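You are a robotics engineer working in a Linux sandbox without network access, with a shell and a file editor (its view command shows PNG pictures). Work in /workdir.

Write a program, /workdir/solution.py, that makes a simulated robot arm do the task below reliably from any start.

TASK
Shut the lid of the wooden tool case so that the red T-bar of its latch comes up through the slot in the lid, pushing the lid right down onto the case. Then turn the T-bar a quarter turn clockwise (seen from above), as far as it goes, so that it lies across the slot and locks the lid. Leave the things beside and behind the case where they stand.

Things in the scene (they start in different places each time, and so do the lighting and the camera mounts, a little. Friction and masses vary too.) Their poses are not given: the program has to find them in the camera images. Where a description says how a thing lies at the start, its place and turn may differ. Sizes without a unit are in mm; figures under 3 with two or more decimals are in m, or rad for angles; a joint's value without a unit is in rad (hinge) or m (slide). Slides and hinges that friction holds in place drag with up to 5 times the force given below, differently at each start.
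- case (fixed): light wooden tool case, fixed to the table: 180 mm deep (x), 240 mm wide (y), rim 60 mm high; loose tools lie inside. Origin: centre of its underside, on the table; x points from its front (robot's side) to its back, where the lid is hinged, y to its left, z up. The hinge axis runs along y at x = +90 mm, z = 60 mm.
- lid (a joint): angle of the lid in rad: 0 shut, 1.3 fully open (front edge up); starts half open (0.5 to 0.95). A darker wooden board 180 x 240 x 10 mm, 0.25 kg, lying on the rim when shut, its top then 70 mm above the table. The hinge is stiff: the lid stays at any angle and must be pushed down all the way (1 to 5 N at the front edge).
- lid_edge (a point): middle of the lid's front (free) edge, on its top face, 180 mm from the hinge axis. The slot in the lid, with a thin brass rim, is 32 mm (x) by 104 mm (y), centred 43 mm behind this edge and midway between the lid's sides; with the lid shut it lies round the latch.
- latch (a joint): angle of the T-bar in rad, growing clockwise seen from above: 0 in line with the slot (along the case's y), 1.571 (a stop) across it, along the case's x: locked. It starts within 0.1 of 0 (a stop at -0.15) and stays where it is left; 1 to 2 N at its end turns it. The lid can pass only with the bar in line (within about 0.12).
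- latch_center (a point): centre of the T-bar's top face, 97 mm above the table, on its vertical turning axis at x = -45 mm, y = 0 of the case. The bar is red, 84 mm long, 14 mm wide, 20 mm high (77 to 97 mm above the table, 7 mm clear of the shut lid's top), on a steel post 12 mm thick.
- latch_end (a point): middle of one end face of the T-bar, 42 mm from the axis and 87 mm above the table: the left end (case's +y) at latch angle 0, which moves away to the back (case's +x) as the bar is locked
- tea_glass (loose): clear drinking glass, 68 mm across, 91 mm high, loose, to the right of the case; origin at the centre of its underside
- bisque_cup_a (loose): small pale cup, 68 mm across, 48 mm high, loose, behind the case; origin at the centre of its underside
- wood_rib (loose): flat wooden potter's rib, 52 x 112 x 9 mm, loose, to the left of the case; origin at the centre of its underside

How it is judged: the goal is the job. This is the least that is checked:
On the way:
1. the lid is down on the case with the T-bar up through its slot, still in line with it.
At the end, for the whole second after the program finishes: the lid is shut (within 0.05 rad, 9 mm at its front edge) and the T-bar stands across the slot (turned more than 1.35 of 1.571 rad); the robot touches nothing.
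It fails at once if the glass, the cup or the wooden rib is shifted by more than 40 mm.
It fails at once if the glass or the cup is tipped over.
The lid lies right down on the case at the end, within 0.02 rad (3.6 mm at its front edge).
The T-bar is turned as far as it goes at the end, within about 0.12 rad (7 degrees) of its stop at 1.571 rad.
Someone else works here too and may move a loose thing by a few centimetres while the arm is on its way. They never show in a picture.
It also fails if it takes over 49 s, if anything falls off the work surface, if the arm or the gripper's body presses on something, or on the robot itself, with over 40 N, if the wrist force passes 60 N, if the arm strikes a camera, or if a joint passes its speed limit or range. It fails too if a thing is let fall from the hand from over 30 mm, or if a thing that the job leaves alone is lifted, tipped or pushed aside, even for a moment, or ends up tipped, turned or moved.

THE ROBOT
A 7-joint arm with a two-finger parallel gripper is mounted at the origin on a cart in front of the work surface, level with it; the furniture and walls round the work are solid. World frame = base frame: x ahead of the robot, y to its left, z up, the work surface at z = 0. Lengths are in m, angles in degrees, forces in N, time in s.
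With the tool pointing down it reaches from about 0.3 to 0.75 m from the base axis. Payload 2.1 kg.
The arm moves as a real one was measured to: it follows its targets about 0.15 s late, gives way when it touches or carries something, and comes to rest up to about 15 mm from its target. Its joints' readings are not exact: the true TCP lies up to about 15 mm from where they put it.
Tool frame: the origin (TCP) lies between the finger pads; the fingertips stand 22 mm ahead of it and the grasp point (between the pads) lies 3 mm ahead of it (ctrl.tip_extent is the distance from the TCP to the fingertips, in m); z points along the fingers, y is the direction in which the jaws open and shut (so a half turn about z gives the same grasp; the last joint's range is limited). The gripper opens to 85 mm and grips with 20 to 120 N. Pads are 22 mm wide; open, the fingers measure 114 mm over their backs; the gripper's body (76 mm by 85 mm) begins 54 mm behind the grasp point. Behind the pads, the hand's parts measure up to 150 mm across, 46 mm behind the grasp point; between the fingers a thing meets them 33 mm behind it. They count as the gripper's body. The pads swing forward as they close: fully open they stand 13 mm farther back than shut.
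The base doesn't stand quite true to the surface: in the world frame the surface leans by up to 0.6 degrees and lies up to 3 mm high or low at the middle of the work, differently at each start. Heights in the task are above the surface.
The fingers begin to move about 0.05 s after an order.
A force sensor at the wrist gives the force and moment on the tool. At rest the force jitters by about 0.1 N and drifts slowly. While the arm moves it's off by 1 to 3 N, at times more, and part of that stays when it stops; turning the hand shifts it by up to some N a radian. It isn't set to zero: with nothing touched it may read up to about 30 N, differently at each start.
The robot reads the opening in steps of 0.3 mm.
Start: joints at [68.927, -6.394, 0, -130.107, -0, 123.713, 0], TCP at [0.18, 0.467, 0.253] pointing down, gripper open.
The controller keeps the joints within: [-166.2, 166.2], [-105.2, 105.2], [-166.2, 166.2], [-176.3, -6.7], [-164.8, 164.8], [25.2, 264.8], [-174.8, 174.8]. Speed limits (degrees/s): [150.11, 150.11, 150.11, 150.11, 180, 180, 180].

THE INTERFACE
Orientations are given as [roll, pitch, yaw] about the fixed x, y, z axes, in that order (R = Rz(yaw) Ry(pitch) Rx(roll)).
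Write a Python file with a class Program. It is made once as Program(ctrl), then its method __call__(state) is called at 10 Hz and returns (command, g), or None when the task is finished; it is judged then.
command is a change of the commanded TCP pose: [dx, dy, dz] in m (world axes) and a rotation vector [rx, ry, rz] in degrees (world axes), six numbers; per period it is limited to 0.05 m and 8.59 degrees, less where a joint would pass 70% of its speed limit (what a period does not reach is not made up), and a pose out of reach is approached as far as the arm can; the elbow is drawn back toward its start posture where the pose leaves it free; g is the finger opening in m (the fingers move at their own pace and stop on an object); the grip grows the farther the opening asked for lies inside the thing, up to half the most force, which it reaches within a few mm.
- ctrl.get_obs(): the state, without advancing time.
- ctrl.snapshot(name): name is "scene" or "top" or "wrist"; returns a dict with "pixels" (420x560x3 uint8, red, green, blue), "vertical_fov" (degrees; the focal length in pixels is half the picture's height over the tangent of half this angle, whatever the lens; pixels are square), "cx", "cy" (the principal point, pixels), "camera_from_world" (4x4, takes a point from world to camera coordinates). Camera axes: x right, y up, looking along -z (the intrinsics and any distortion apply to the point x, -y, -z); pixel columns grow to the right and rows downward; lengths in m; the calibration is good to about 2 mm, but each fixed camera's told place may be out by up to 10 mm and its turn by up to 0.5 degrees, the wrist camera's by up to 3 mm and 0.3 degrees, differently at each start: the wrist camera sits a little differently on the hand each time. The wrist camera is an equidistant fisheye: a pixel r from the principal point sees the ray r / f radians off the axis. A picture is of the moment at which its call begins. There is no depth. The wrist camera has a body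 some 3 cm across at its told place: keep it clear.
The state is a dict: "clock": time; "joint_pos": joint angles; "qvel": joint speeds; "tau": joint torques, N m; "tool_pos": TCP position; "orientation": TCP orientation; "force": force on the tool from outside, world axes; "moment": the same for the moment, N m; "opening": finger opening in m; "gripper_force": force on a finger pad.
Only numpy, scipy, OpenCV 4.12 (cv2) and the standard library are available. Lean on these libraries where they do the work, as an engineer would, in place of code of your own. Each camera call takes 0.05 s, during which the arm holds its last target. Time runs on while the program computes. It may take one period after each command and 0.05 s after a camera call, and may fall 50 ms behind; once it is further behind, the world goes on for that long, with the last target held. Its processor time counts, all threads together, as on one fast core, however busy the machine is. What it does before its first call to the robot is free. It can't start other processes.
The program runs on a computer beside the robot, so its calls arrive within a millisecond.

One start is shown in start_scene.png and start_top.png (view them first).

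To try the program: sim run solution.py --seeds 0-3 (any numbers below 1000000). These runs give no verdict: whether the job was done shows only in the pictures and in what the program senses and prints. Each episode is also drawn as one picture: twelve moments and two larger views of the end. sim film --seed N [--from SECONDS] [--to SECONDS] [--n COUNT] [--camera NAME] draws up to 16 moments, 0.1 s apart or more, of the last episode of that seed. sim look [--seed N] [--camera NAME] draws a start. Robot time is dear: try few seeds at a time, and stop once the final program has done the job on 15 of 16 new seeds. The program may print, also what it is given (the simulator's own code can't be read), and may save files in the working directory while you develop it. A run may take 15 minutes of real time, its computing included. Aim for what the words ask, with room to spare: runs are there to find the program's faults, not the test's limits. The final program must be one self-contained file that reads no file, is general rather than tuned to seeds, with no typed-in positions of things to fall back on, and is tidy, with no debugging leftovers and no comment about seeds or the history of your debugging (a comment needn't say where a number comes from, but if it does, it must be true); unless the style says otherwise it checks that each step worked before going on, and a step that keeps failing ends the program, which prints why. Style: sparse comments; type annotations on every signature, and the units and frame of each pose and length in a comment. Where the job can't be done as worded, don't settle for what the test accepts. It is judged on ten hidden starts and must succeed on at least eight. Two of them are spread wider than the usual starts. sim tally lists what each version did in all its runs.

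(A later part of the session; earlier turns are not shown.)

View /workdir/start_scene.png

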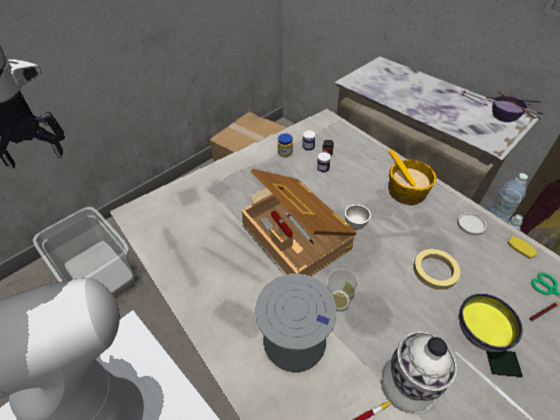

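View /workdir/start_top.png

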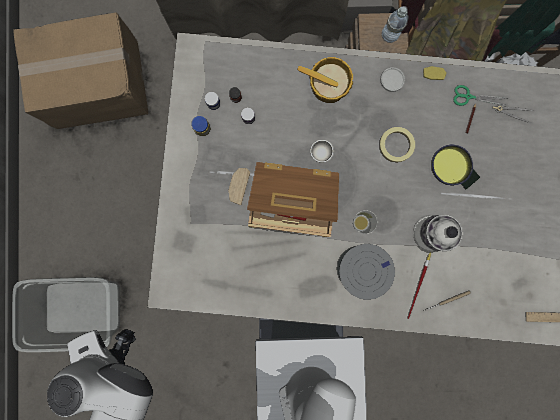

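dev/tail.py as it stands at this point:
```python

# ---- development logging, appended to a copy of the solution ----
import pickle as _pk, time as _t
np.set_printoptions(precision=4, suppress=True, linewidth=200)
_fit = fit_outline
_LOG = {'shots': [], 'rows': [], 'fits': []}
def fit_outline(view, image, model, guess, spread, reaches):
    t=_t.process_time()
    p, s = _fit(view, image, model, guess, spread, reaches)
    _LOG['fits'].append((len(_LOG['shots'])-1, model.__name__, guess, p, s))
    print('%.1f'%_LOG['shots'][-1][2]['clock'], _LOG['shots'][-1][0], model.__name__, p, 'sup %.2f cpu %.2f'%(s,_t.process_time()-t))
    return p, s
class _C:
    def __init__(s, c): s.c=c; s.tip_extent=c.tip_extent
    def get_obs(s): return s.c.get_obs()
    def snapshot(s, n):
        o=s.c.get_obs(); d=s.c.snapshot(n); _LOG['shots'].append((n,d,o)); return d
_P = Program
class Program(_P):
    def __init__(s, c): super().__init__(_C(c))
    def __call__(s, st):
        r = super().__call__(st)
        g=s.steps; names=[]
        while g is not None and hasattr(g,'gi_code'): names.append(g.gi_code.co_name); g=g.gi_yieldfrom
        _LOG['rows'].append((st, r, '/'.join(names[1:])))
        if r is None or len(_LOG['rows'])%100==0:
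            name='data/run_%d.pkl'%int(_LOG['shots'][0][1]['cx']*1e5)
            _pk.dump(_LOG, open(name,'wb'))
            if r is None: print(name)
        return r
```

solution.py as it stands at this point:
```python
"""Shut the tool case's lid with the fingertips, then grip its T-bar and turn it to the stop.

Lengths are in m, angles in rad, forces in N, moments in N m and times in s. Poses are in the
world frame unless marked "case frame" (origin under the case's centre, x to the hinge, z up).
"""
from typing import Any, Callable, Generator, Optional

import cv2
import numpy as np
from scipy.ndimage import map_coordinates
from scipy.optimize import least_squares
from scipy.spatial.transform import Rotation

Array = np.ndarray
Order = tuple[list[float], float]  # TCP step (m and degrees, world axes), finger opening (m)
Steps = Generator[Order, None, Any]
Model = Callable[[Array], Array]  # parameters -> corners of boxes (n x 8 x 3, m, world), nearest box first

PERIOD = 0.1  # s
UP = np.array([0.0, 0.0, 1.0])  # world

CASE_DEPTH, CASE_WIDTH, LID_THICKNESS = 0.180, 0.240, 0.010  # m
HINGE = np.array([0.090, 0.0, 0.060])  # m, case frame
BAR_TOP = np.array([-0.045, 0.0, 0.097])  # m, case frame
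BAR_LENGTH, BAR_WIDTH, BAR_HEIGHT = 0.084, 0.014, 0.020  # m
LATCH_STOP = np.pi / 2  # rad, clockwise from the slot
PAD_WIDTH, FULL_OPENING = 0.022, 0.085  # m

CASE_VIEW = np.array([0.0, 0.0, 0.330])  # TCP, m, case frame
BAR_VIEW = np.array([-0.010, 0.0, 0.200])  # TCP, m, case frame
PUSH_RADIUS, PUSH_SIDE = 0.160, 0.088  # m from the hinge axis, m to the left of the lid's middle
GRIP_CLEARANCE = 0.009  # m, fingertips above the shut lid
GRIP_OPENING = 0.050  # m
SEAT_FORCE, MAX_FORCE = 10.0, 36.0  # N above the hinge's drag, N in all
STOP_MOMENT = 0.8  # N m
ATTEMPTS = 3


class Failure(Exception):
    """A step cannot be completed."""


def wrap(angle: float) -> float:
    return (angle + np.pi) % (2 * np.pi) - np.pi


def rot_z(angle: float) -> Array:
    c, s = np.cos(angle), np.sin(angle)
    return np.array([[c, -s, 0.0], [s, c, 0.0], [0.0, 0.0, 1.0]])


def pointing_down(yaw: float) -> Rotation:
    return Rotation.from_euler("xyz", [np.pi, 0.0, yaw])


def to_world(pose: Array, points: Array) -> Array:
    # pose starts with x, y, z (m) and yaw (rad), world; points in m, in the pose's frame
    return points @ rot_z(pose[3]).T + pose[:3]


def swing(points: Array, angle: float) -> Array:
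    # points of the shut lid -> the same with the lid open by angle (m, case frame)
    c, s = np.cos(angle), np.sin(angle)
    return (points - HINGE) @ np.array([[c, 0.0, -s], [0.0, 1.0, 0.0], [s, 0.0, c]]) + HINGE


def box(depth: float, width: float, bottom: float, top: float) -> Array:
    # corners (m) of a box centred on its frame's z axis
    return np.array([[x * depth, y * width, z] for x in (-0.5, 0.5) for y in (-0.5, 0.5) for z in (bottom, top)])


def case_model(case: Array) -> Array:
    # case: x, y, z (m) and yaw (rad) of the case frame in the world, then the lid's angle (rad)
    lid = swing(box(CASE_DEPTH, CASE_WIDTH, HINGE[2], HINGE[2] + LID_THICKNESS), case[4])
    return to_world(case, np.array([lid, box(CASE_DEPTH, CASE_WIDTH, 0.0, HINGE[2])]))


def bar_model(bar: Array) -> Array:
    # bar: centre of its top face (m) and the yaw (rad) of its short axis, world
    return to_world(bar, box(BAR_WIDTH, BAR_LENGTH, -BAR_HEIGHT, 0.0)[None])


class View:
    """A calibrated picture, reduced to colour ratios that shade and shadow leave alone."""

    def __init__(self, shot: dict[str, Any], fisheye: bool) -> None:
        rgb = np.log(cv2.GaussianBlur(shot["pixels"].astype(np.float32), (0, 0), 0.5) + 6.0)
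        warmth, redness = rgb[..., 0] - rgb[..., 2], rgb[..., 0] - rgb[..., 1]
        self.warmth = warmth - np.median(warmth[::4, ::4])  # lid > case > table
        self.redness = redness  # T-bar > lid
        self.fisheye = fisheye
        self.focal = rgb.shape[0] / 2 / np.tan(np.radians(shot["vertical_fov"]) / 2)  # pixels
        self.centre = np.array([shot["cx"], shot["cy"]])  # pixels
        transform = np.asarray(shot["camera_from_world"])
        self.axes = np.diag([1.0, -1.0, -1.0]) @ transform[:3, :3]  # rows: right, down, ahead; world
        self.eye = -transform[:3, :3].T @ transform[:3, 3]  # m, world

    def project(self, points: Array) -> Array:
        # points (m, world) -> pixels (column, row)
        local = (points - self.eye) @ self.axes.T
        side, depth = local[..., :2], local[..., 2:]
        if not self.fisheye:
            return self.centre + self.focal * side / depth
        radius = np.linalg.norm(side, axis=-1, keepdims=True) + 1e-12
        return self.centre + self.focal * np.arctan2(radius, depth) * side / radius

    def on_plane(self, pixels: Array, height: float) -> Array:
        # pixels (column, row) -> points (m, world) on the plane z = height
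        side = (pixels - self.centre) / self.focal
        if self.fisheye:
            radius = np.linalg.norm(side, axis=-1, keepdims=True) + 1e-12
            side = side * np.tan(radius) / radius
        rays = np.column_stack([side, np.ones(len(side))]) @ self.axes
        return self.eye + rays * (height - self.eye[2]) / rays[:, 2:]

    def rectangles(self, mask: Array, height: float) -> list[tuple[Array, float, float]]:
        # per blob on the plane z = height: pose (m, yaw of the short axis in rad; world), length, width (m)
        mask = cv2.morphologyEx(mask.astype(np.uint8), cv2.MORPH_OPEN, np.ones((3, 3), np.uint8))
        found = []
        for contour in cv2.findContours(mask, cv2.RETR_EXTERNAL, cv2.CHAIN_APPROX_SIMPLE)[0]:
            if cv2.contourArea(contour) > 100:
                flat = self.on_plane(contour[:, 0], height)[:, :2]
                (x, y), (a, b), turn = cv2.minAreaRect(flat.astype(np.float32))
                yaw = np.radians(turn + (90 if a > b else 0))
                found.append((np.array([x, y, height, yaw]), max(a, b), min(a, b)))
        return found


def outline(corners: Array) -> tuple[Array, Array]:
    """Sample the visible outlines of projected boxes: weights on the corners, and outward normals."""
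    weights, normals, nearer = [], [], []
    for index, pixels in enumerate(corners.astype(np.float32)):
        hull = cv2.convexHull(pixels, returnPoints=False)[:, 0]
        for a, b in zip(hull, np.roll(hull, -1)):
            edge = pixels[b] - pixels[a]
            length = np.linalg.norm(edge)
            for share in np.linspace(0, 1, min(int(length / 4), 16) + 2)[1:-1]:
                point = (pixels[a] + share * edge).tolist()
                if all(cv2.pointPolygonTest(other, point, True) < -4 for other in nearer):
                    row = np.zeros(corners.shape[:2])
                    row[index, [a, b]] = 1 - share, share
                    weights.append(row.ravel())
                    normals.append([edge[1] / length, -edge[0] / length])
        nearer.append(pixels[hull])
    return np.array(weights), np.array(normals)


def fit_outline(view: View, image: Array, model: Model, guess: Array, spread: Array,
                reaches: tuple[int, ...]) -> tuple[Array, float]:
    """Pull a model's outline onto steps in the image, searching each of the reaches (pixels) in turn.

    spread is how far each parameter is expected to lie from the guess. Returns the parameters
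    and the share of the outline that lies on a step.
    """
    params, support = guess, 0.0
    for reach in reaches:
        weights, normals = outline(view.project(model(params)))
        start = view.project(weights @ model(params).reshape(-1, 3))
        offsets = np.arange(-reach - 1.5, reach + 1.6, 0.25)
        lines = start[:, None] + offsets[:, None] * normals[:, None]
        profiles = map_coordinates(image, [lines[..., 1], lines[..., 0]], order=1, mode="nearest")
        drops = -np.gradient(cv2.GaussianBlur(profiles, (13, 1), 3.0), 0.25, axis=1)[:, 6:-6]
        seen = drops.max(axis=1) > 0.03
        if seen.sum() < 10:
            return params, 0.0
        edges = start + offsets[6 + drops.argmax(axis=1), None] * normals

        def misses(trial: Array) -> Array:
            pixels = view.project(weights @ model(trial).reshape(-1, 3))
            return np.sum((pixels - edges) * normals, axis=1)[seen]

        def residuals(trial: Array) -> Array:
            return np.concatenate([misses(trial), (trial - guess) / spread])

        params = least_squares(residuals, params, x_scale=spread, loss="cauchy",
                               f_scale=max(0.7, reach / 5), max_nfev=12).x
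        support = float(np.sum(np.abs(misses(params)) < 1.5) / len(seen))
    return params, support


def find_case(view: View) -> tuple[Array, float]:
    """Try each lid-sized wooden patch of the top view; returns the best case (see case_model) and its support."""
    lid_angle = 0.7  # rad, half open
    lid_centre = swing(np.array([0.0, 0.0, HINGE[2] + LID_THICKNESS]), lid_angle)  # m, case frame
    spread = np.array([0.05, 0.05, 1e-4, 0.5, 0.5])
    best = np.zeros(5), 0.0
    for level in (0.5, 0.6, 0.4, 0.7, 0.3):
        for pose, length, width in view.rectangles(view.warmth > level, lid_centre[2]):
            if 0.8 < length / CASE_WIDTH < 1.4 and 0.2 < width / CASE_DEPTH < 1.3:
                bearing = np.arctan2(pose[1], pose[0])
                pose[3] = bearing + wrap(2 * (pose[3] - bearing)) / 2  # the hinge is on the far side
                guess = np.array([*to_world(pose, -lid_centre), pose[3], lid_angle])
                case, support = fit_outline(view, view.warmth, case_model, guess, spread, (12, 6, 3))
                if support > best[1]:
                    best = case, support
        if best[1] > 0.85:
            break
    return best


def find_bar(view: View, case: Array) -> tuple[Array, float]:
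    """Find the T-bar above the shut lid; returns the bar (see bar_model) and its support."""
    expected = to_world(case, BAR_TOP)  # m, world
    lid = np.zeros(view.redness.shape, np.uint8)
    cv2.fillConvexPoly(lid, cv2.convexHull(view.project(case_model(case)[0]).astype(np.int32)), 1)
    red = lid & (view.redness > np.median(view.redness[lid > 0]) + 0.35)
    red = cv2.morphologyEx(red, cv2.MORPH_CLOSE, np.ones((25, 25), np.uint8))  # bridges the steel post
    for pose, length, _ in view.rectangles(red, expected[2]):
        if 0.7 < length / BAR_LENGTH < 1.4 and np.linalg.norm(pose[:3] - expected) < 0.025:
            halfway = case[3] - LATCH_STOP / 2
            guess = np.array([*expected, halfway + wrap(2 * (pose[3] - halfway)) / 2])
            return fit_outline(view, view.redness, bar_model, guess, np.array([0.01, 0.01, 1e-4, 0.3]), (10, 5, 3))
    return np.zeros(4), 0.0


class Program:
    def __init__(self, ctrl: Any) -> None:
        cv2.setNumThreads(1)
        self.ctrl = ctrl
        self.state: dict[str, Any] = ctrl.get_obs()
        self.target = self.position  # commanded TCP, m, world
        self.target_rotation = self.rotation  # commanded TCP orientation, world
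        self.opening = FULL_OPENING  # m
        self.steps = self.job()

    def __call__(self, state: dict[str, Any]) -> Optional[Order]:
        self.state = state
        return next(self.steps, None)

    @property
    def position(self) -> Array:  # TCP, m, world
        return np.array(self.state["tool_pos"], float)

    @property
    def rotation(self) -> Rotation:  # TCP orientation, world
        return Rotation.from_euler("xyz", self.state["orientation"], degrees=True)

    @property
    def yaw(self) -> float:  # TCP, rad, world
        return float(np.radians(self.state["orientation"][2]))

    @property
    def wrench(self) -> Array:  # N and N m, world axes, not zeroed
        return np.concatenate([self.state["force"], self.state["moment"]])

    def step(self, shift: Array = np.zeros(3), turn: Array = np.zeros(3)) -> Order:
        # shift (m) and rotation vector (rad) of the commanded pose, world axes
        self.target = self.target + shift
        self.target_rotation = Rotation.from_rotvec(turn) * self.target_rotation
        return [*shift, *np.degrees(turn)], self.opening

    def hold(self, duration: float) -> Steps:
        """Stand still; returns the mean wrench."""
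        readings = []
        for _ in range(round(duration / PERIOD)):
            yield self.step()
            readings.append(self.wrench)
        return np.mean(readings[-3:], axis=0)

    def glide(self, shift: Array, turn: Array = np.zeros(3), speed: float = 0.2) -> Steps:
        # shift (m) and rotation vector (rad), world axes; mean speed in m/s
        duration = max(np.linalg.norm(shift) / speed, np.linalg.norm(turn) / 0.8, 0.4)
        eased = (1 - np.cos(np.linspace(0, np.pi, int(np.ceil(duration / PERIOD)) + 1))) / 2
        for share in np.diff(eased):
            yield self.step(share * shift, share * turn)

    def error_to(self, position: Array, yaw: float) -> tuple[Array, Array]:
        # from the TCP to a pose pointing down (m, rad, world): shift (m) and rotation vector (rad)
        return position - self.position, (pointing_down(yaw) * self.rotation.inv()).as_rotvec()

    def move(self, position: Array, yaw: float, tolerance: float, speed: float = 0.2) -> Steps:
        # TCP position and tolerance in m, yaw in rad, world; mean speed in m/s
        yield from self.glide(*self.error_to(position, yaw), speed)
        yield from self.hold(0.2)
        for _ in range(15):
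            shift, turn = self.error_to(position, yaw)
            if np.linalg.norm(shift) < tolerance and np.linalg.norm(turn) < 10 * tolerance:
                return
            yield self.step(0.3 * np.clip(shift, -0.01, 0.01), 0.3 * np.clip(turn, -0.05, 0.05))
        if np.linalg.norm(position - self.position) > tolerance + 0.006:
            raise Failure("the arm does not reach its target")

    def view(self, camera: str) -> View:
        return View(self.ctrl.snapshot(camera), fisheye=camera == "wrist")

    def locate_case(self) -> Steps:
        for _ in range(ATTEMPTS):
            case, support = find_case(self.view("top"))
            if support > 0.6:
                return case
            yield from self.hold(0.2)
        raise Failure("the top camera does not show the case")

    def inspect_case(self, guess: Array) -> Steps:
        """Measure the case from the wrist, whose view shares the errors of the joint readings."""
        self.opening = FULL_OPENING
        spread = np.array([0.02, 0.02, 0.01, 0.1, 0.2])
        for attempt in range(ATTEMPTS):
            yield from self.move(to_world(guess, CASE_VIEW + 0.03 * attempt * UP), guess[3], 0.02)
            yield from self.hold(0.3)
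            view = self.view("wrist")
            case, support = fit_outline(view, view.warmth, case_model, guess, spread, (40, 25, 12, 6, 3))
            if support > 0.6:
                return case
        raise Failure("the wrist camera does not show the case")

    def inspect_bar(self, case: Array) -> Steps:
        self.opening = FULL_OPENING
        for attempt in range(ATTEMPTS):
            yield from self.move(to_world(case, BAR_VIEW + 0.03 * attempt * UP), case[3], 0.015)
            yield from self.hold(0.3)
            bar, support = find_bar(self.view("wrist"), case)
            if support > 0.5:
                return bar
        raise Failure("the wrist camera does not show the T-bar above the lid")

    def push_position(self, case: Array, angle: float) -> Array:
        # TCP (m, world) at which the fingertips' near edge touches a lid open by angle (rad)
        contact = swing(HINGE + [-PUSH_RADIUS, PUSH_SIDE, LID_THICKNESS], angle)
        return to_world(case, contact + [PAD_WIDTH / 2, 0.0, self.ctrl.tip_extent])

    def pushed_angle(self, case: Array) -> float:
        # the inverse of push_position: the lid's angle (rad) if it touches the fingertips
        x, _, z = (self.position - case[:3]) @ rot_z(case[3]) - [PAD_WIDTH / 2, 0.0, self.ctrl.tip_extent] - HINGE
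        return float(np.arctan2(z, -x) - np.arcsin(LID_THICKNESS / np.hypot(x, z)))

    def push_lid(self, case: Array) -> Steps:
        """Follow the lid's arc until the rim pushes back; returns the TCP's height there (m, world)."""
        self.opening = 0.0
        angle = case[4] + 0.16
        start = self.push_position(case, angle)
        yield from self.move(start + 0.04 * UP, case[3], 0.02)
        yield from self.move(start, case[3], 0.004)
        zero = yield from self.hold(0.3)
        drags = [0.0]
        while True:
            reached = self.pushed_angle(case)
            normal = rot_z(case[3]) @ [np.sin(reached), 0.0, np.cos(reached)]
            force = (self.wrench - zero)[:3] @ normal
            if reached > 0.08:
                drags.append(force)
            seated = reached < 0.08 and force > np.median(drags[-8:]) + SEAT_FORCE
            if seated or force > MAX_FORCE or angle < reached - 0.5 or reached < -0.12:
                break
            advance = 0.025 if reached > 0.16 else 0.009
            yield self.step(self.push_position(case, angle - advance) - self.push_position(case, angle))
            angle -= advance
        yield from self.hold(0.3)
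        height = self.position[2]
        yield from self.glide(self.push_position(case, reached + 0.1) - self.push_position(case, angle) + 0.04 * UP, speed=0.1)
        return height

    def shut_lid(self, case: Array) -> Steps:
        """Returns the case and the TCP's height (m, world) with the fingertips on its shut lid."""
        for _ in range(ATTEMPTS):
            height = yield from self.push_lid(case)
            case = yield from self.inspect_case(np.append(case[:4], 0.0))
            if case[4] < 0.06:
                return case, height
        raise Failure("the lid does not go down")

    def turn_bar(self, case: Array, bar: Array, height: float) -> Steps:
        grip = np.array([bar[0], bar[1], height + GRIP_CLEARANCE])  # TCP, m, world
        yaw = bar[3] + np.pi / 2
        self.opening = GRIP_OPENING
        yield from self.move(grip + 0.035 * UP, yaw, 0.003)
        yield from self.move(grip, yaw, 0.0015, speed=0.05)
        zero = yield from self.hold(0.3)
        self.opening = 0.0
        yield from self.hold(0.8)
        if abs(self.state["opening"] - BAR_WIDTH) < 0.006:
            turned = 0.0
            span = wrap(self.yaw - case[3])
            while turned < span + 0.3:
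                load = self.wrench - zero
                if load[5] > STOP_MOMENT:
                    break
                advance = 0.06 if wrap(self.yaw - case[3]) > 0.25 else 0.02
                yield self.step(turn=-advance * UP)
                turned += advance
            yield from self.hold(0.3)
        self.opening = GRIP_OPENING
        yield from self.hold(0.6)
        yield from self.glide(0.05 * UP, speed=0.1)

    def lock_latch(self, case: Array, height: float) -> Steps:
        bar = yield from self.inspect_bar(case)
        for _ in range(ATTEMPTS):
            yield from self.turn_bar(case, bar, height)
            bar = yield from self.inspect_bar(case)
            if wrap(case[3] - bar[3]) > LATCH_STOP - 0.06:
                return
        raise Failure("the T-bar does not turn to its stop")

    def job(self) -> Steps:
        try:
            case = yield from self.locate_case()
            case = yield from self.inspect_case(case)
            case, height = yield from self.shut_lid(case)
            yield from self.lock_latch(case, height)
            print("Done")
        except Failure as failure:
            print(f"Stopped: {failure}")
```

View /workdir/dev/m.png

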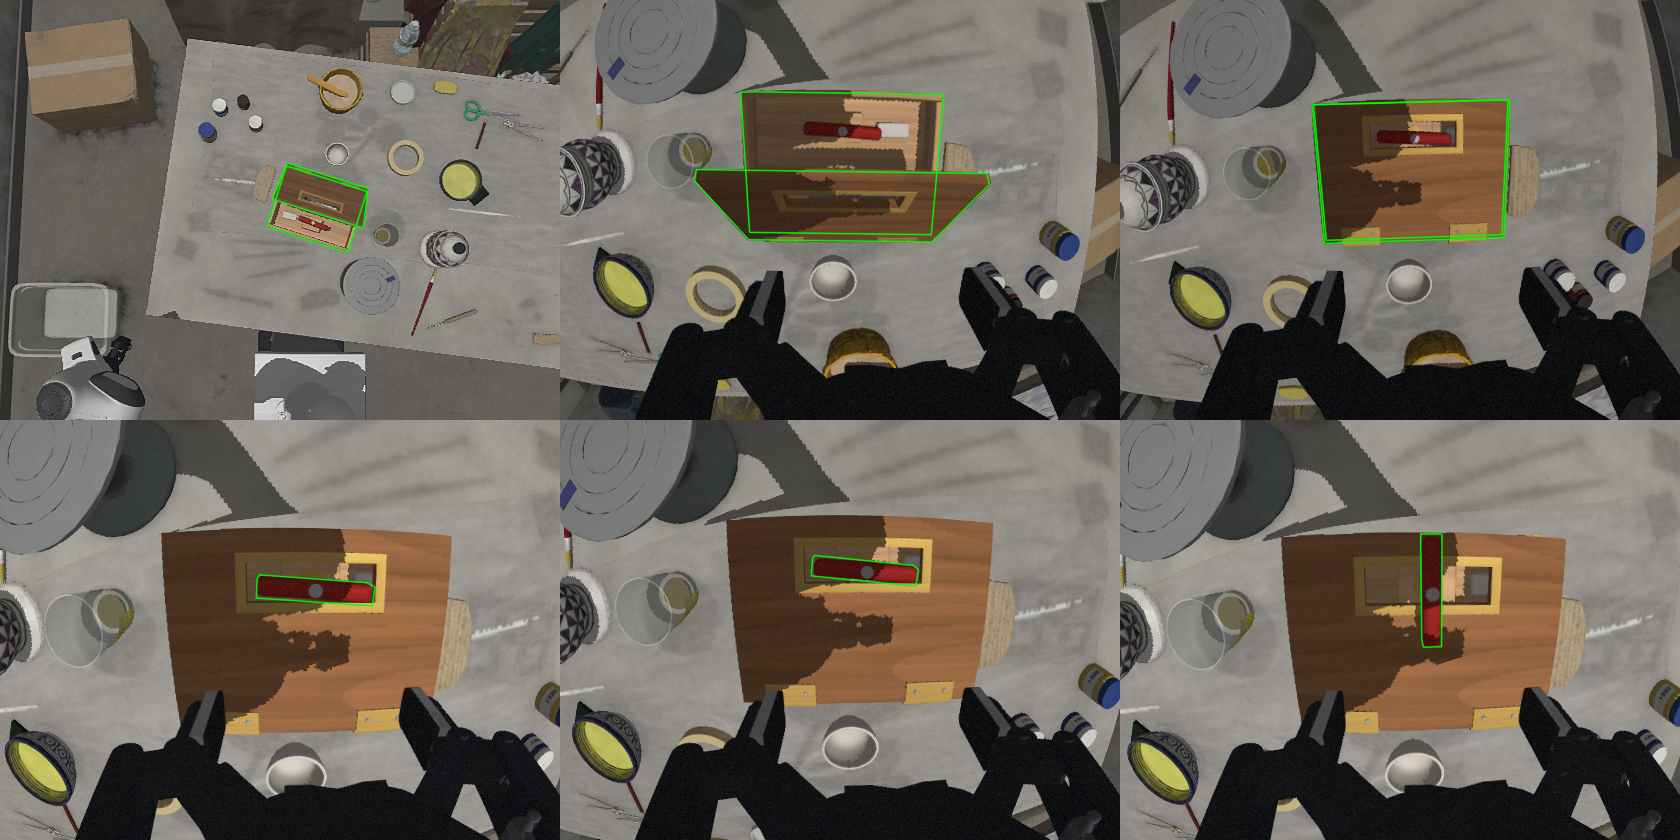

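```bash
cd /workdir; cat > dev/t.py <<'E'
import sys,pickle,cv2,numpy as np
sys.path.insert(0,'/workdir'); import solution as S
np.set_printoptions(precision=4,suppress=True)
L=pickle.load(open('data/run_28368790.pkl','rb'))
case=L['fits'][2][3]; out=[]
for i,m,g,p,s in L['fits'][3:]:
    n,d,o=L['shots'][i]; v=S.View(d,True)
    c,s=S.fit_outline(v,v.warmth,S.case_model,np.r_[case[:4],0],np.array([.02,.02,.01,.1,.2]),(12,6,3))
    print(c,s,S.to_world(c,S.BAR_TOP),p,v.eye)
    u=v.project(p[:3]).astype(int); sl=np.s_[u[1]-70:u[1]+70,u[0]-70:u[0]+70]
    a=cv2.resize(d['pixels'][...,::-1][sl],None,fx=4,fy=4,interpolation=0)
    b=cv2.resize(cv2.applyColorMap(np.clip(v.redness[sl]*128,0,255).astype(np.uint8),cv2.COLORMAP_TURBO),None,fx=4,fy=4,interpolation=0)
    h=(cv2.convexHull(v.project(S.bar_model(p))[0].astype(np.float32))-u+70.5)*4
    cv2.polylines(b,[h.astype(np.int32)],True,(255,255,255),1)
    out.append(np.vstack([a,b]))
cv2.imwrite('dev/m.png',np.hstack(out))
# wheel's blue tag, triangulated
vs=[(S.View(L['shots'][0][1],False),(390,279)),(S.View(L['shots'][1][1],True),(56,68)),(S.View(L['shots'][4][1],True),(5,101))]
for z in (.1,.12,.14,.16,.18,.2): print(z,[v.on_plane(np.array([p]),z)[0,:2] for v,p in vs])
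E
python3 dev/t.py
```

View /workdir/dev/m.png

```text
[ 0.5682 -0.0286  0.0052 -0.2916 -0.0158] 0.8153846153846154 [ 0.5251 -0.0157  0.1022] [ 0.5258 -0.0141  0.1013 -0.3596] [ 0.4809 -0.0229  0.3266]
[ 0.5682 -0.0293  0.0054 -0.294  -0.0171] 0.8615384615384616 [ 0.5252 -0.0163  0.1024] [ 0.5244 -0.0164  0.1013 -0.3899] [ 0.4781 -0.023   0.3532]
[ 0.5684 -0.0284  0.0054 -0.2917 -0.0179] 0.8333333333333334 [ 0.5253 -0.0155  0.1024] [ 0.5234 -0.0139  0.1013 -1.8487] [ 0.4732 -0.0217  0.3319]
0.1 [array([ 0.3716, -0.2119]), array([ 0.3576, -0.2569]), array([ 0.3755, -0.2789])]
0.12 [array([ 0.3727, -0.2077]), array([ 0.365 , -0.2425]), array([ 0.3836, -0.2587])]
0.14 [array([ 0.3738, -0.2036]), array([ 0.3725, -0.2281]), array([ 0.3917, -0.2385])]
0.16 [array([ 0.375 , -0.1994]), array([ 0.3799, -0.2138]), array([ 0.3998, -0.2183])]
0.18 [array([ 0.3761, -0.1952]), array([ 0.3874, -0.1994]), array([ 0.4079, -0.1981])]
0.2 [array([ 0.3772, -0.191 ]), array([ 0.3948, -0.185 ]), array([ 0.416 , -0.1779])]
```

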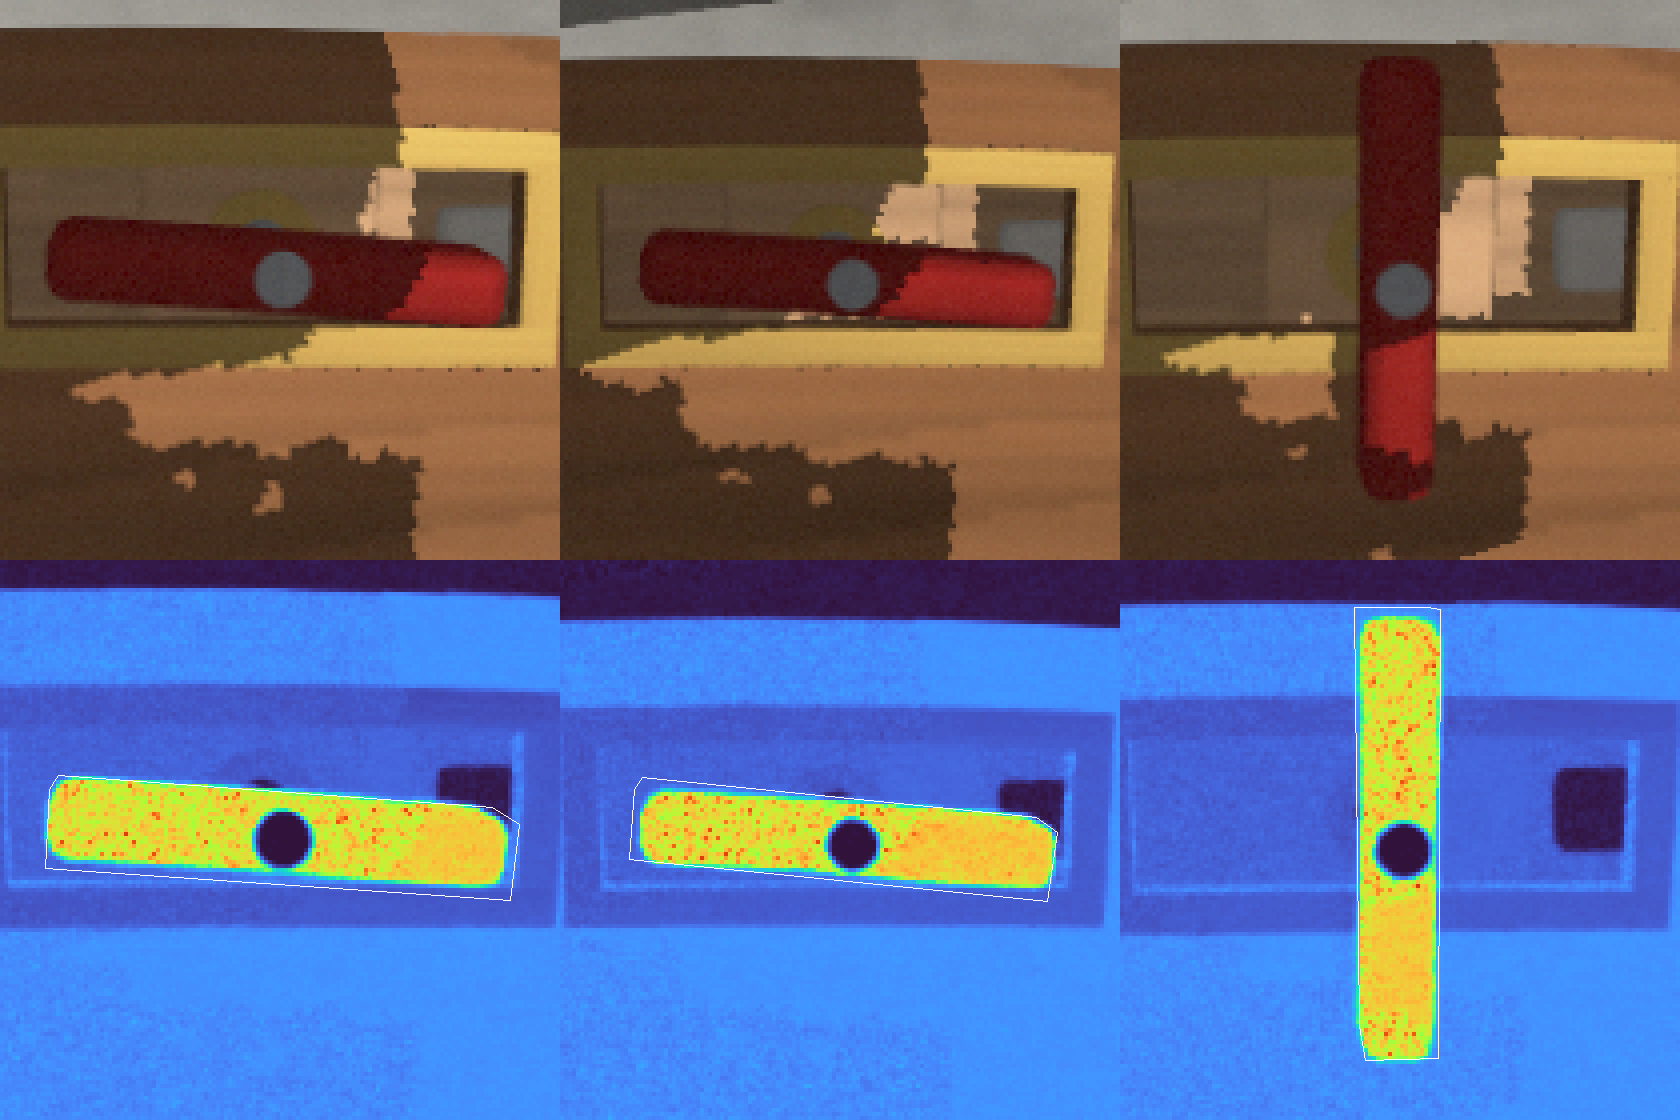

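```bash
cd /workdir; python3 - <<'E'
s=open('solution.py').read()
def rep(a,b):
    global s
    assert s.count(a)==1,a
    s=s.replace(a,b)
def cut(a,b,new=''):
    global s
    i=s.index(a); j=s.index(b,i) if b else len(s)
    s=s[:i]+new+s[j:]
rep("Any, Callable, Generator, Optional","Any, Generator, Iterator, Optional")
cut("Model = Callable","\nPERIOD")
cut("BAR_TOP =","LATCH_STOP","""BAR_CENTRE = np.array([-0.045, 0.0, 0.087])  # m, case frame
BAR_LENGTH, BAR_WIDTH = 0.084, 0.014  # m
""")
cut("CASE_VIEW =","\n\nclass Failure","""VIEW_POSITION = np.array([-0.005, 0.0, 0.215])  # TCP above the shut lid, m, case frame
PUSH_RADIUS, PUSH_SIDE = 0.158, 0.088  # m from the hinge axis, m to the left of the lid's middle
GRIP_CLEARANCE = 0.009  # m, fingertips above the shut lid
GRIP_OPENING = 0.044  # m
SEAT_FORCE, MAX_FORCE = 10.0, 36.0  # N above the hinge's drag, N in all
BUMP_FORCE = 14.0  # N
STOP_MOMENT = 0.8  # N m
LID_TOLERANCE, LATCH_TOLERANCE = 0.04, 0.06  # rad, as seen by the wrist camera
MIN_SUPPORT = 0.55  # share of the case's outline that must show in a picture
ATTEMPTS = 3
LAST_START = 37.0  # s, no attempt begins later
""")
cut("def bar_model","class View")
cut("def fit_outline","    \"\"\"Pull","def fit_case(view: View, guess: Array, spread: Array, reaches: tuple[int, ...]) -> tuple[Array, float]:\n")
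cut('Pull a model','    """\n    params',"""Pull the case's outline onto steps in warmth, searching each of the reaches (pixels) in turn.

    guess and its uncertainty, spread, are as for case_model. Returns the fitted case and its
    support: the share of the outline that lies on a step.
""")
s=s.replace("(model(params))","(case_model(params))").replace("@ model(","@ case_model(").replace("map_coordinates(image,","map_coordinates(view.warmth,")
cut("                bearing =","                guess =","                pose[3] = wrap(2 * pose[3]) / 2  # the hinge is on the far side\n")
rep("fit_outline(view, view.warmth, case_model, guess, spread, (12, 6, 3))","fit_case(view, guess, spread, (12, 6, 3))")
cut("def find_bar",None,'''def find_bar(view: View, case: Array) -> Optional[Array]:
    """Find the T-bar above the shut lid: its centre (m) and the yaw of its short axis (rad), world."""
    expected = to_world(case, BAR_CENTRE)  # m, world
    lid = np.zeros(view.redness.shape, np.uint8)
    cv2.fillConvexPoly(lid, cv2.convexHull(view.project(case_model(case)[0]).astype(np.int32)), 1)
    wood, paint = np.percentile(view.redness[lid > 0], [50, 98])
    red = (view.redness > (wood + paint) / 2).astype(np.uint8)
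    red = cv2.morphologyEx(red, cv2.MORPH_CLOSE, np.ones((17, 17), np.uint8))  # bridges the steel post
    for bar, length, width in view.rectangles(red, expected[2]):
        if 0.8 < length / BAR_LENGTH < 1.25 and width < 2 * BAR_WIDTH and np.linalg.norm(bar[:3] - expected) < 0.012:
            halfway = case[3] - LATCH_STOP / 2
            bar[3] = halfway + wrap(2 * (bar[3] - halfway)) / 2
            return bar
    return None


class Program:
    def __init__(self, ctrl: Any) -> None:
        cv2.setNumThreads(1)
        self.ctrl = ctrl
        self.state: dict[str, Any] = {}
        self.opening = FULL_OPENING  # m
        self.steps = self.job()

    def __call__(self, state: dict[str, Any]) -> Optional[Order]:
        self.state = state
        return next(self.steps, None)

    @property
    def position(self) -> Array:  # TCP, m, world
        return np.array(self.state["tool_pos"], float)

    @property
    def yaw(self) -> float:  # TCP, rad, world
        return float(np.radians(self.state["orientation"][2]))

    @property
    def wrench(self) -> Array:  # N and N m, world axes, not zeroed
        return np.concatenate([self.state["force"], self.state["moment"]])

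    def attempts(self) -> Iterator[int]:
        return (attempt for attempt in range(ATTEMPTS) if attempt == 0 or self.state["clock"] < LAST_START)

    def step(self, shift: Array = STILL, turn: Array = STILL) -> Order:
        # shift (m) and rotation vector (rad) of the commanded pose, world axes
        return [*shift, *np.degrees(turn)], self.opening

    def hold(self, duration: float) -> Steps:
        """Stand still; returns the wrench at rest."""
        readings = []
        for _ in range(round(duration / PERIOD)):
            yield self.step()
            readings.append(self.wrench)
        return np.mean(readings[-3:], axis=0)

    def glide(self, shift: Array, turn: Array, speed: float) -> Steps:
        # shift (m) and rotation vector (rad), world axes; mean speed in m/s
        duration = max(np.linalg.norm(shift) / speed, np.linalg.norm(turn) / 0.8, 0.4)
        eased = (1 - np.cos(np.linspace(0, np.pi, int(np.ceil(duration / PERIOD)) + 1))) / 2
        for share in np.diff(eased):
            yield self.step(share * shift, share * turn)
        yield from self.hold(0.3)

    def error_to(self, position: Array, yaw: float) -> tuple[Array, Array]:
        # from the TCP to a pose pointing down (m, rad, world): shift (m) and rotation vector (rad)
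        rotation = Rotation.from_euler("xyz", self.state["orientation"], degrees=True)
        return position - self.position, (pointing_down(yaw) * rotation.inv()).as_rotvec()

    def move(self, position: Array, yaw: float, tolerance: float, speed: float = 0.18) -> Steps:
        """Move through free space, backing off from a bump; returns whether the TCP got there."""
        # position and tolerance in m, yaw in rad, world; mean speed in m/s
        zero = self.wrench
        shift, turn = self.error_to(position, yaw)
        for order in self.glide(shift, turn, speed):
            yield order
            if np.linalg.norm((self.wrench - zero)[:3]) > BUMP_FORCE:
                print("The hand met something on its way and backs off")
                yield from self.glide(-0.04 * shift / np.linalg.norm(shift), STILL, 0.1)
                return False
        for _ in range(12):
            shift, turn = self.error_to(position, yaw)
            if np.linalg.norm(shift) < tolerance and np.linalg.norm(turn) < 10 * tolerance:
                break
            yield self.step(0.25 * np.clip(shift, -0.01, 0.01), 0.2 * np.clip(turn, -0.05, 0.05))
        return np.linalg.norm(position - self.position) < 2.5 * tolerance

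    def locate_case(self) -> Steps:
        """Returns the case (see case_model) as the top camera sees it."""
        for _ in self.attempts():
            case, support = find_case(View(self.ctrl.snapshot("top"), fisheye=False))
            if support > MIN_SUPPORT:
                return case
            yield from self.hold(0.2)
        raise Failure("the top camera does not show the case")

    def inspect(self, guess: Array) -> Steps:
        """Returns the case and the bar (see find_bar) seen from the wrist, which shares the joints' errors."""
        self.opening = FULL_OPENING
        spread = np.array([0.02, 0.02, 0.01, 0.1, 0.2])  # as for case_model
        for attempt in self.attempts():
            rise = PUSH_RADIUS * np.sin(guess[4]) + 0.04 * attempt  # m
            yield from self.move(to_world(guess, VIEW_POSITION + rise * UP), guess[3], 0.015)
            yield from self.hold(0.2)
            view = View(self.ctrl.snapshot("wrist"), fisheye=True)
            fits = [fit_case(view, guess, spread, reaches) for reaches in ((40, 25, 12, 6, 3), (16, 10, 6, 3))]
            case, support = fits[np.argmax([fit[1] for fit in fits])]
            if support > MIN_SUPPORT:
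                return case, find_bar(view, case)
        raise Failure("the wrist camera does not show the case")

    def push_position(self, case: Array, angle: float) -> Array:
        # TCP (m, world) at which the fingertips' near edge touches a lid open by angle (rad)
        contact = swing(HINGE + [-PUSH_RADIUS, PUSH_SIDE, LID_THICKNESS], angle)
        return to_world(case, contact + [PAD_WIDTH / 2, 0.0, self.ctrl.tip_extent])

    def pushed_angle(self, case: Array) -> float:
        # the inverse of push_position: the lid's angle (rad) if it touches the fingertips
        x, _, z = (self.position - case[:3]) @ rot_z(case[3]) - [PAD_WIDTH / 2, 0.0, self.ctrl.tip_extent] - HINGE
        return float(np.arctan2(z, -x) - np.arcsin(LID_THICKNESS / np.hypot(x, z)))

    def push_lid(self, case: Array) -> Steps:
        """Push the lid along its arc with the fingers shut, then lift off.

        Returns the lid's angle (rad) and the TCP's height (m, world) when the rim was felt, else None.
        """
        self.opening = 0.0
        ordered = case[4] + 0.16  # rad along the lid's arc
        start = self.push_position(case, ordered)  # TCP, m, world
        if not ((yield from self.move(start + 0.04 * UP, case[3], 0.02))
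                and (yield from self.move(start, case[3], 0.005, speed=0.1))):
            return case[4], None
        zero = yield from self.hold(0.3)
        drags, angles, height = [0.0], [ordered] * 4, None
        while ordered > angles[-1] - 0.5 and angles[-1] > -0.12:
            angle = self.pushed_angle(case)
            angles.append(angle)
            force = (self.wrench - zero)[:3] @ rot_z(case[3]) @ [np.sin(angle), 0.0, np.cos(angle)]
            if angle > 0.08:
                drags.append(force)
            elif angles[-4] - angle < 0.004 and force > min(np.median(drags[-8:]) + SEAT_FORCE, MAX_FORCE):
                height = self.position[2]
                break
            if force > MAX_FORCE:
                break
            advance = 0.025 if angle > 0.14 and force < 0.7 * MAX_FORCE else 0.01
            yield self.step(self.push_position(case, ordered - advance) - self.push_position(case, ordered))
            ordered -= advance
        yield from self.hold(0.2)
        away = self.push_position(case, angles[-1] + 0.1) - self.push_position(case, ordered)  # m, world axes
        yield from self.glide(away + 0.035 * UP, STILL, 0.1)
        return max(angles[-1], 0.0), height

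    def shut_lid(self, case: Array) -> Steps:
        """Returns the case, the bar, and the TCP's height (m, world) with the fingertips on the shut lid."""
        for _ in self.attempts():
            angle, height = yield from self.push_lid(case)
            case, bar = yield from self.inspect(np.append(case[:4], angle))
            if height is None or case[4] > LID_TOLERANCE:
                problem = f"the lid does not seat on the rim (seen at {case[4]:.2f} rad)"
            elif bar is None:
                problem = "the T-bar does not show above the lid"
            else:
                return case, bar, height
        raise Failure(problem)

    def grip_bar(self, bar: Array, height: float) -> Steps:
        """Returns whether the bar is held; height (m, world) is as from shut_lid."""
        grip, yaw = np.append(bar[:2], height + GRIP_CLEARANCE), bar[3] + np.pi / 2  # TCP, m and rad, world
        self.opening = GRIP_OPENING
        if not ((yield from self.move(grip + 0.035 * UP, yaw, 0.003))
                and (yield from self.move(grip, yaw, 0.003, speed=0.04))):
            return False
        self.opening = 0.0
        yield from self.hold(0.6)
        return abs(self.state["opening"] - BAR_WIDTH) < 0.005

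    def turn_bar(self, case: Array) -> Steps:
        """Turn the held bar clockwise; returns whether its stop was felt."""
        zero = yield from self.hold(0.2)
        followed = self.position  # TCP, m, world
        allowance = wrap(self.yaw - case[3]) + 0.35  # rad
        while allowance > 0:
            if (self.wrench - zero)[5] > STOP_MOMENT:
                yield from self.hold(0.3)
                return True
            # the target goes where an off-centre grip draws the hand, which spares the post
            shift = 0.6 * (self.position - followed) * [1.0, 1.0, 0.0]  # m, world axes
            advance = 0.055 if wrap(self.yaw - case[3]) > 0.28 else 0.018
            followed += shift
            allowance -= advance
            yield self.step(shift, -advance * UP)
        return False

    def lock_latch(self, case: Array, bar: Array, height: float) -> Steps:
        """Returns the latch's angle (rad) seen afterwards; the arguments are as from shut_lid."""
        for _ in self.attempts():
            held = yield from self.grip_bar(bar, height)
            stopped = held and (yield from self.turn_bar(case))
            self.opening = GRIP_OPENING
            yield from self.hold(0.5)
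            yield from self.glide(0.05 * UP, STILL, 0.1)
            case, seen = yield from self.inspect(np.append(case[:4], 0.0))
            if seen is None:
                problem = "the T-bar does not show above the lid"
                continue
            bar = seen
            angle = wrap(case[3] - bar[3])
            if stopped and angle > LATCH_STOP - LATCH_TOLERANCE:
                return angle
            problem = f"the T-bar's stop is not reached (seen at {angle:.2f} rad)" if held else "the T-bar is not gripped"
        raise Failure(problem)

    def job(self) -> Steps:
        try:
            guess = yield from self.locate_case()
            case, _ = yield from self.inspect(guess)
            case, bar, height = yield from self.shut_lid(case)
            angle = yield from self.lock_latch(case, bar, height)
            print(f"Done: the lid is down and the T-bar is at its stop (seen at {angle:.2f} rad)")
        except Failure as failure:
            print(f"Stopped: {failure}")
''')
rep("UP = np.array([0.0, 0.0, 1.0])  # world\n","UP = np.array([0.0, 0.0, 1.0])  # world\nSTILL = np.zeros(3)\n")
rep("1e-4, 0.5, 0.5])\n","1e-4, 0.5, 0.5])  # as for case_model\n")
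open('solution.py','w').write(s)

t=open('dev/tail.py').read()
i=t.index("_fit = "); j=t.index("class _C")
t=t[:i]+'''_fit = fit_case; _bar = find_bar
_LOG = {'shots': [], 'rows': [], 'fits': []}
def fit_case(view, guess, spread, reaches):
    p, s = _fit(view, guess, spread, reaches)
    if reaches[0]!=16: _LOG['fits'].append((len(_LOG['shots'])-1, 'case_model', guess, p, s))
    print('%.1f'%_LOG['shots'][-1][2]['clock'], _LOG['shots'][-1][0], p, 'sup %.2f'%s, end=' | ' if reaches[0]==40 else '\\n')
    return p, s
def find_bar(view, case):
    b=_bar(view,case)
    if b is not None: print('   bar off mm', ((b[:3]-to_world(case,BAR_CENTRE))*1e3).round(1), 'latch %.3f'%(case[3]-b[3]))
    return b
'''+t[j:]
t=t.replace("    def __call__(s, st):","""    def push_lid(s, case):
        r = yield from super().push_lid(case); print('   push', r); return r
    def grip_bar(s, bar, h):
        r = yield from super().grip_bar(bar, h); print('   grip', r, ((s.position-np.append(bar[:2],h))*1e3).round(1)); return r
    def turn_bar(s, case):
        p=s.position; y=s.yaw; w=s.wrench
        r = yield from super().turn_bar(case); print('   turn', r, '%.3f'%(y-s.yaw), ((s.position-p)*1e3).round(1), (s.wrench-w).round(1)); return r
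    def __call__(s, st):""")
open('dev/tail.py','w').write(t)
E
cat > dev/t.py <<'E'
import sys,pickle,cv2,numpy as np,time
sys.path.insert(0,'/workdir'); import solution as S
np.set_printoptions(precision=3,suppress=True)
L=pickle.load(open('data/run_28368790.pkl','rb'))
d=dict(L['shots'][0][1])
for s in range(30):
    d['pixels']=cv2.imread(f'looks/top_{s}.png')[...,::-1]
    t=time.time(); c,sup=S.find_case(S.View(d,False)); print(s,c,'%.2f %.2f'%(sup,time.time()-t))
for n,d,o in L['shots'][3:]:
    v=S.View(d,True); c,s=S.fit_case(v,np.r_[L['fits'][1][3][:4],0],np.array([.02,.02,.01,.1,.2]),(16,10,6,3)); b=S.find_bar(v,c); print(c,s,b,c[3]-b[3])
E
python3 dev/t.py
```

```text
0 [ 0.569 -0.016 -0.    -0.311  0.87 ] 1.00 0.02
1 [0.514 0.227 0.    0.649 0.607] 0.99 0.02
2 [ 0.62   0.072 -0.    -0.288  0.615] 0.86 0.02
3 [ 0.503  0.11   0.    -0.02   0.139] 0.81 0.07
4 [ 0.546  0.233  0.    -0.097  0.785] 0.97 0.02
5 [ 0.497  0.174 -0.    -0.136  0.542] 0.92 0.07
6 [ 0.561  0.072 -0.     0.175  0.61 ] 0.84 0.06
7 [ 0.517  0.218  0.    -0.099  0.078] 0.55 0.05
8 [ 0.512  0.131 -0.    -0.03   0.91 ] 1.00 0.02
9 [ 0.575  0.169  0.    -0.525  0.115] 0.77 0.07
10 [ 0.574  0.178 -0.     0.013  0.729] 0.92 0.02
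11 [ 0.524  0.036  0.    -0.344  0.102] 0.52 0.07
12 [ 0.568  0.175 -0.    -0.576  0.094] 0.84 0.08
13 [ 0.655  0.065  0.    -0.122  0.504] 0.99 0.01
14 [0.518 0.162 0.    0.61  0.726] 0.84 0.08
15 [ 0.582  0.101  0.    -0.618  0.762] 0.96 0.01
16 [ 0.516  0.19  -0.     0.406  0.787] 0.99 0.02
17 [ 0.587  0.096  0.    -0.028  0.073] 0.48 0.03
18 [ 0.54   0.168 -0.     0.063  0.799] 0.78 0.06
19 [ 0.493  0.111  0.    -0.133  0.127] 0.89 0.02
20 [ 0.551  0.074 -0.     0.038  0.662] 0.93 0.02
21 [ 0.524  0.203 -0.    -0.199  0.792] 0.96 0.02
22 [ 0.543 -0.018 -0.     0.104  0.709] 0.83 0.07
23 [ 0.628  0.115 -0.    -0.671  0.654] 0.86 0.03
24 [ 0.612  0.037 -0.     0.233  0.734] 0.99 0.02
25 [0.622 0.084 0.    0.157 0.021] 0.77 0.07
26 [ 0.563 -0.014 -0.     0.081  0.65 ] 0.82 0.05
27 [ 0.595  0.212 -0.    -0.352  0.652] 0.79 0.05
28 [0.527 0.187 0.    0.077 0.077] 0.63 0.07
29 [ 0.563  0.187  0.    -0.444  0.104] 0.81 0.06
[ 0.568 -0.029  0.005 -0.292 -0.015] 0.8153846153846154 [ 0.525 -0.014  0.092 -0.36 ] 0.06761770224067565
[ 0.568 -0.029  0.005 -0.294 -0.017] 0.8615384615384616 [ 0.525 -0.015  0.092 -0.356] 0.06178591788561233
[ 0.568 -0.028  0.005 -0.292 -0.018] 0.8484848484848485 [ 0.526 -0.014  0.092 -1.858] 1.5658016254735587
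```

```bash
cd /workdir; python3 - <<'E'
s=open('solution.py').read()
def rep(a,b):
    global s
    assert s.count(a)==1,a
    s=s.replace(a,b)
rep('''        drops = -np.gradient(cv2.GaussianBlur(profiles, (13, 1), 3.0), 0.25, axis=1)[:, 6:-6]
        seen = drops.max(axis=1) > 0.03
''','''        profiles /= max(np.percentile(view.warmth[view.covered_by(case_model(params)[0])], 70), 0.3)
        on_lid = weights[:, :8].any(axis=1, keepdims=True)
        profiles = np.where(on_lid, profiles.clip(CASE_WARMTH, 1.0), profiles.clip(0.1, CASE_WARMTH))
        drops = -np.gradient(cv2.GaussianBlur(profiles, (13, 1), 3.0), 0.25, axis=1)[:, 6:-6]
        drops *= 1 - 0.4 * np.abs(offsets[6:-6]) / reach  # of two like steps, the nearer
        seen = drops.max(axis=1) > 0.04
''')
rep('''    def rectangles(''','''    def covered_by(self, corners: Array) -> Array:
        # mask of the pixels inside a box with these corners (m, world)
        mask = np.zeros(self.warmth.shape, np.uint8)
        pixels = np.clip(self.project(corners), 0, np.array(mask.shape[::-1]) - 1).astype(np.int32)
        return cv2.fillConvexPoly(mask, cv2.convexHull(pixels), 1) > 0

    def rectangles(''')
i=s.index("    lid = np.zeros(view.redness"); j=s.index("    red = (view")
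s=s[:i]+"    wood, paint = np.percentile(view.redness[view.covered_by(case_model(case)[0])], [50, 98])\n"+s[j:]
rep("MIN_SUPPORT =","CASE_WARMTH = 0.65  # as a share of the lid's\nMIN_SUPPORT =")
i=s.index("    lid_angle = 0.7"); j=s.index("        if best[1] > 0.85")
s=s[:i]+'''    spread = np.array([0.05, 0.05, 1e-4, 0.5, 0.3])  # as for case_model
    lid_centre = np.array([0.0, 0.0, HINGE[2] + LID_THICKNESS])  # m, case frame
    best = np.zeros(5), 0.0
    for level in (0.5, 0.6, 0.4, 0.7, 0.3):
        for pose, length, width in view.rectangles(view.warmth > level, swing(lid_centre, 0.7)[2]):
            if not (0.8 < length / CASE_WIDTH < 1.4 and 0.2 < width / CASE_DEPTH < 1.3):
                continue
            pose[3] = wrap(2 * pose[3]) / 2  # the hinge is on the far side
            for angle in (0.55, 0.85):
                guess = np.array([*to_world(pose, -swing(lid_centre, angle))[:2], 0.0, pose[3], angle])
                case, support = fit_case(view, guess, spread, (12, 6, 3))
                if support > best[1]:
                    best = case, support
'''+s[j:]
open('solution.py','w').write(s)
E
python3 dev/t.py
```

```text
0 [ 0.568 -0.016 -0.    -0.312  0.874] 1.00 0.08
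1 [ 0.513  0.227 -0.     0.648  0.613] 0.99 0.05
2 [ 0.62   0.073 -0.    -0.283  0.767] 0.87 0.07
3 [ 0.503  0.112 -0.    -0.02   0.526] 0.80 0.29
4 [ 0.545  0.233 -0.    -0.097  0.79 ] 0.99 0.06
5 [ 0.495  0.17  -0.    -0.14   0.557] 0.80 0.31
6 [ 0.559  0.073 -0.     0.177  0.941] 0.91 0.08
7 [ 0.517  0.218  0.    -0.106  0.619] 1.00 0.06
8 [ 0.511  0.131 -0.    -0.03   0.917] 0.99 0.06
9 [ 0.573  0.166 -0.    -0.52   0.543] 0.97 0.06
10 [0.576 0.18  0.    0.012 0.058] 0.85 0.24
11 [ 0.524  0.035 -0.    -0.348  0.601] 1.00 0.06
12 [ 0.567  0.175 -0.    -0.576  0.668] 0.86 0.27
13 [ 0.654  0.065 -0.    -0.12   0.509] 1.00 0.06
14 [ 0.517  0.162 -0.     0.609  0.815] 1.00 0.06
15 [ 0.582  0.101 -0.    -0.617  0.765] 0.97 0.06
16 [ 0.515  0.193 -0.     0.407  0.795] 0.86 0.07
17 [ 0.582  0.096 -0.    -0.034  0.575] 0.99 0.05
18 [ 0.539  0.163 -0.     0.06   0.963] 0.84 0.25
19 [ 0.492  0.113 -0.    -0.133  0.651] 0.78 0.20
20 [ 0.55   0.075 -0.     0.04   0.664] 0.87 0.08
21 [ 0.524  0.205 -0.    -0.202  0.799] 0.91 0.07
22 [ 0.543 -0.017 -0.     0.104  0.714] 0.79 0.32
23 [ 0.627  0.116 -0.    -0.668  0.812] 0.87 0.07
24 [ 0.612  0.037 -0.     0.23   0.739] 1.00 0.07
25 [ 0.623  0.086 -0.     0.166  0.529] 0.81 0.31
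26 [ 0.562 -0.013 -0.     0.083  0.877] 0.96 0.08
27 [ 0.594  0.211 -0.    -0.348  0.921] 0.91 0.06
28 [ 0.527  0.187 -0.     0.067  0.539] 1.00 0.05
29 [ 0.562  0.187 -0.    -0.443  0.566] 1.00 0.06
[ 0.569 -0.029  0.004 -0.291 -0.016] 0.8153846153846154 [ 0.526 -0.014  0.091 -0.36 ] 0.06883703637082655
[ 0.569 -0.029  0.004 -0.294 -0.016] 0.8615384615384616 [ 0.526 -0.015  0.091 -0.356] 0.06216730720995034
[ 0.569 -0.028  0.004 -0.292 -0.02 ] 0.8636363636363636 [ 0.526 -0.014  0.091 -1.858] 1.5655971824904458
```

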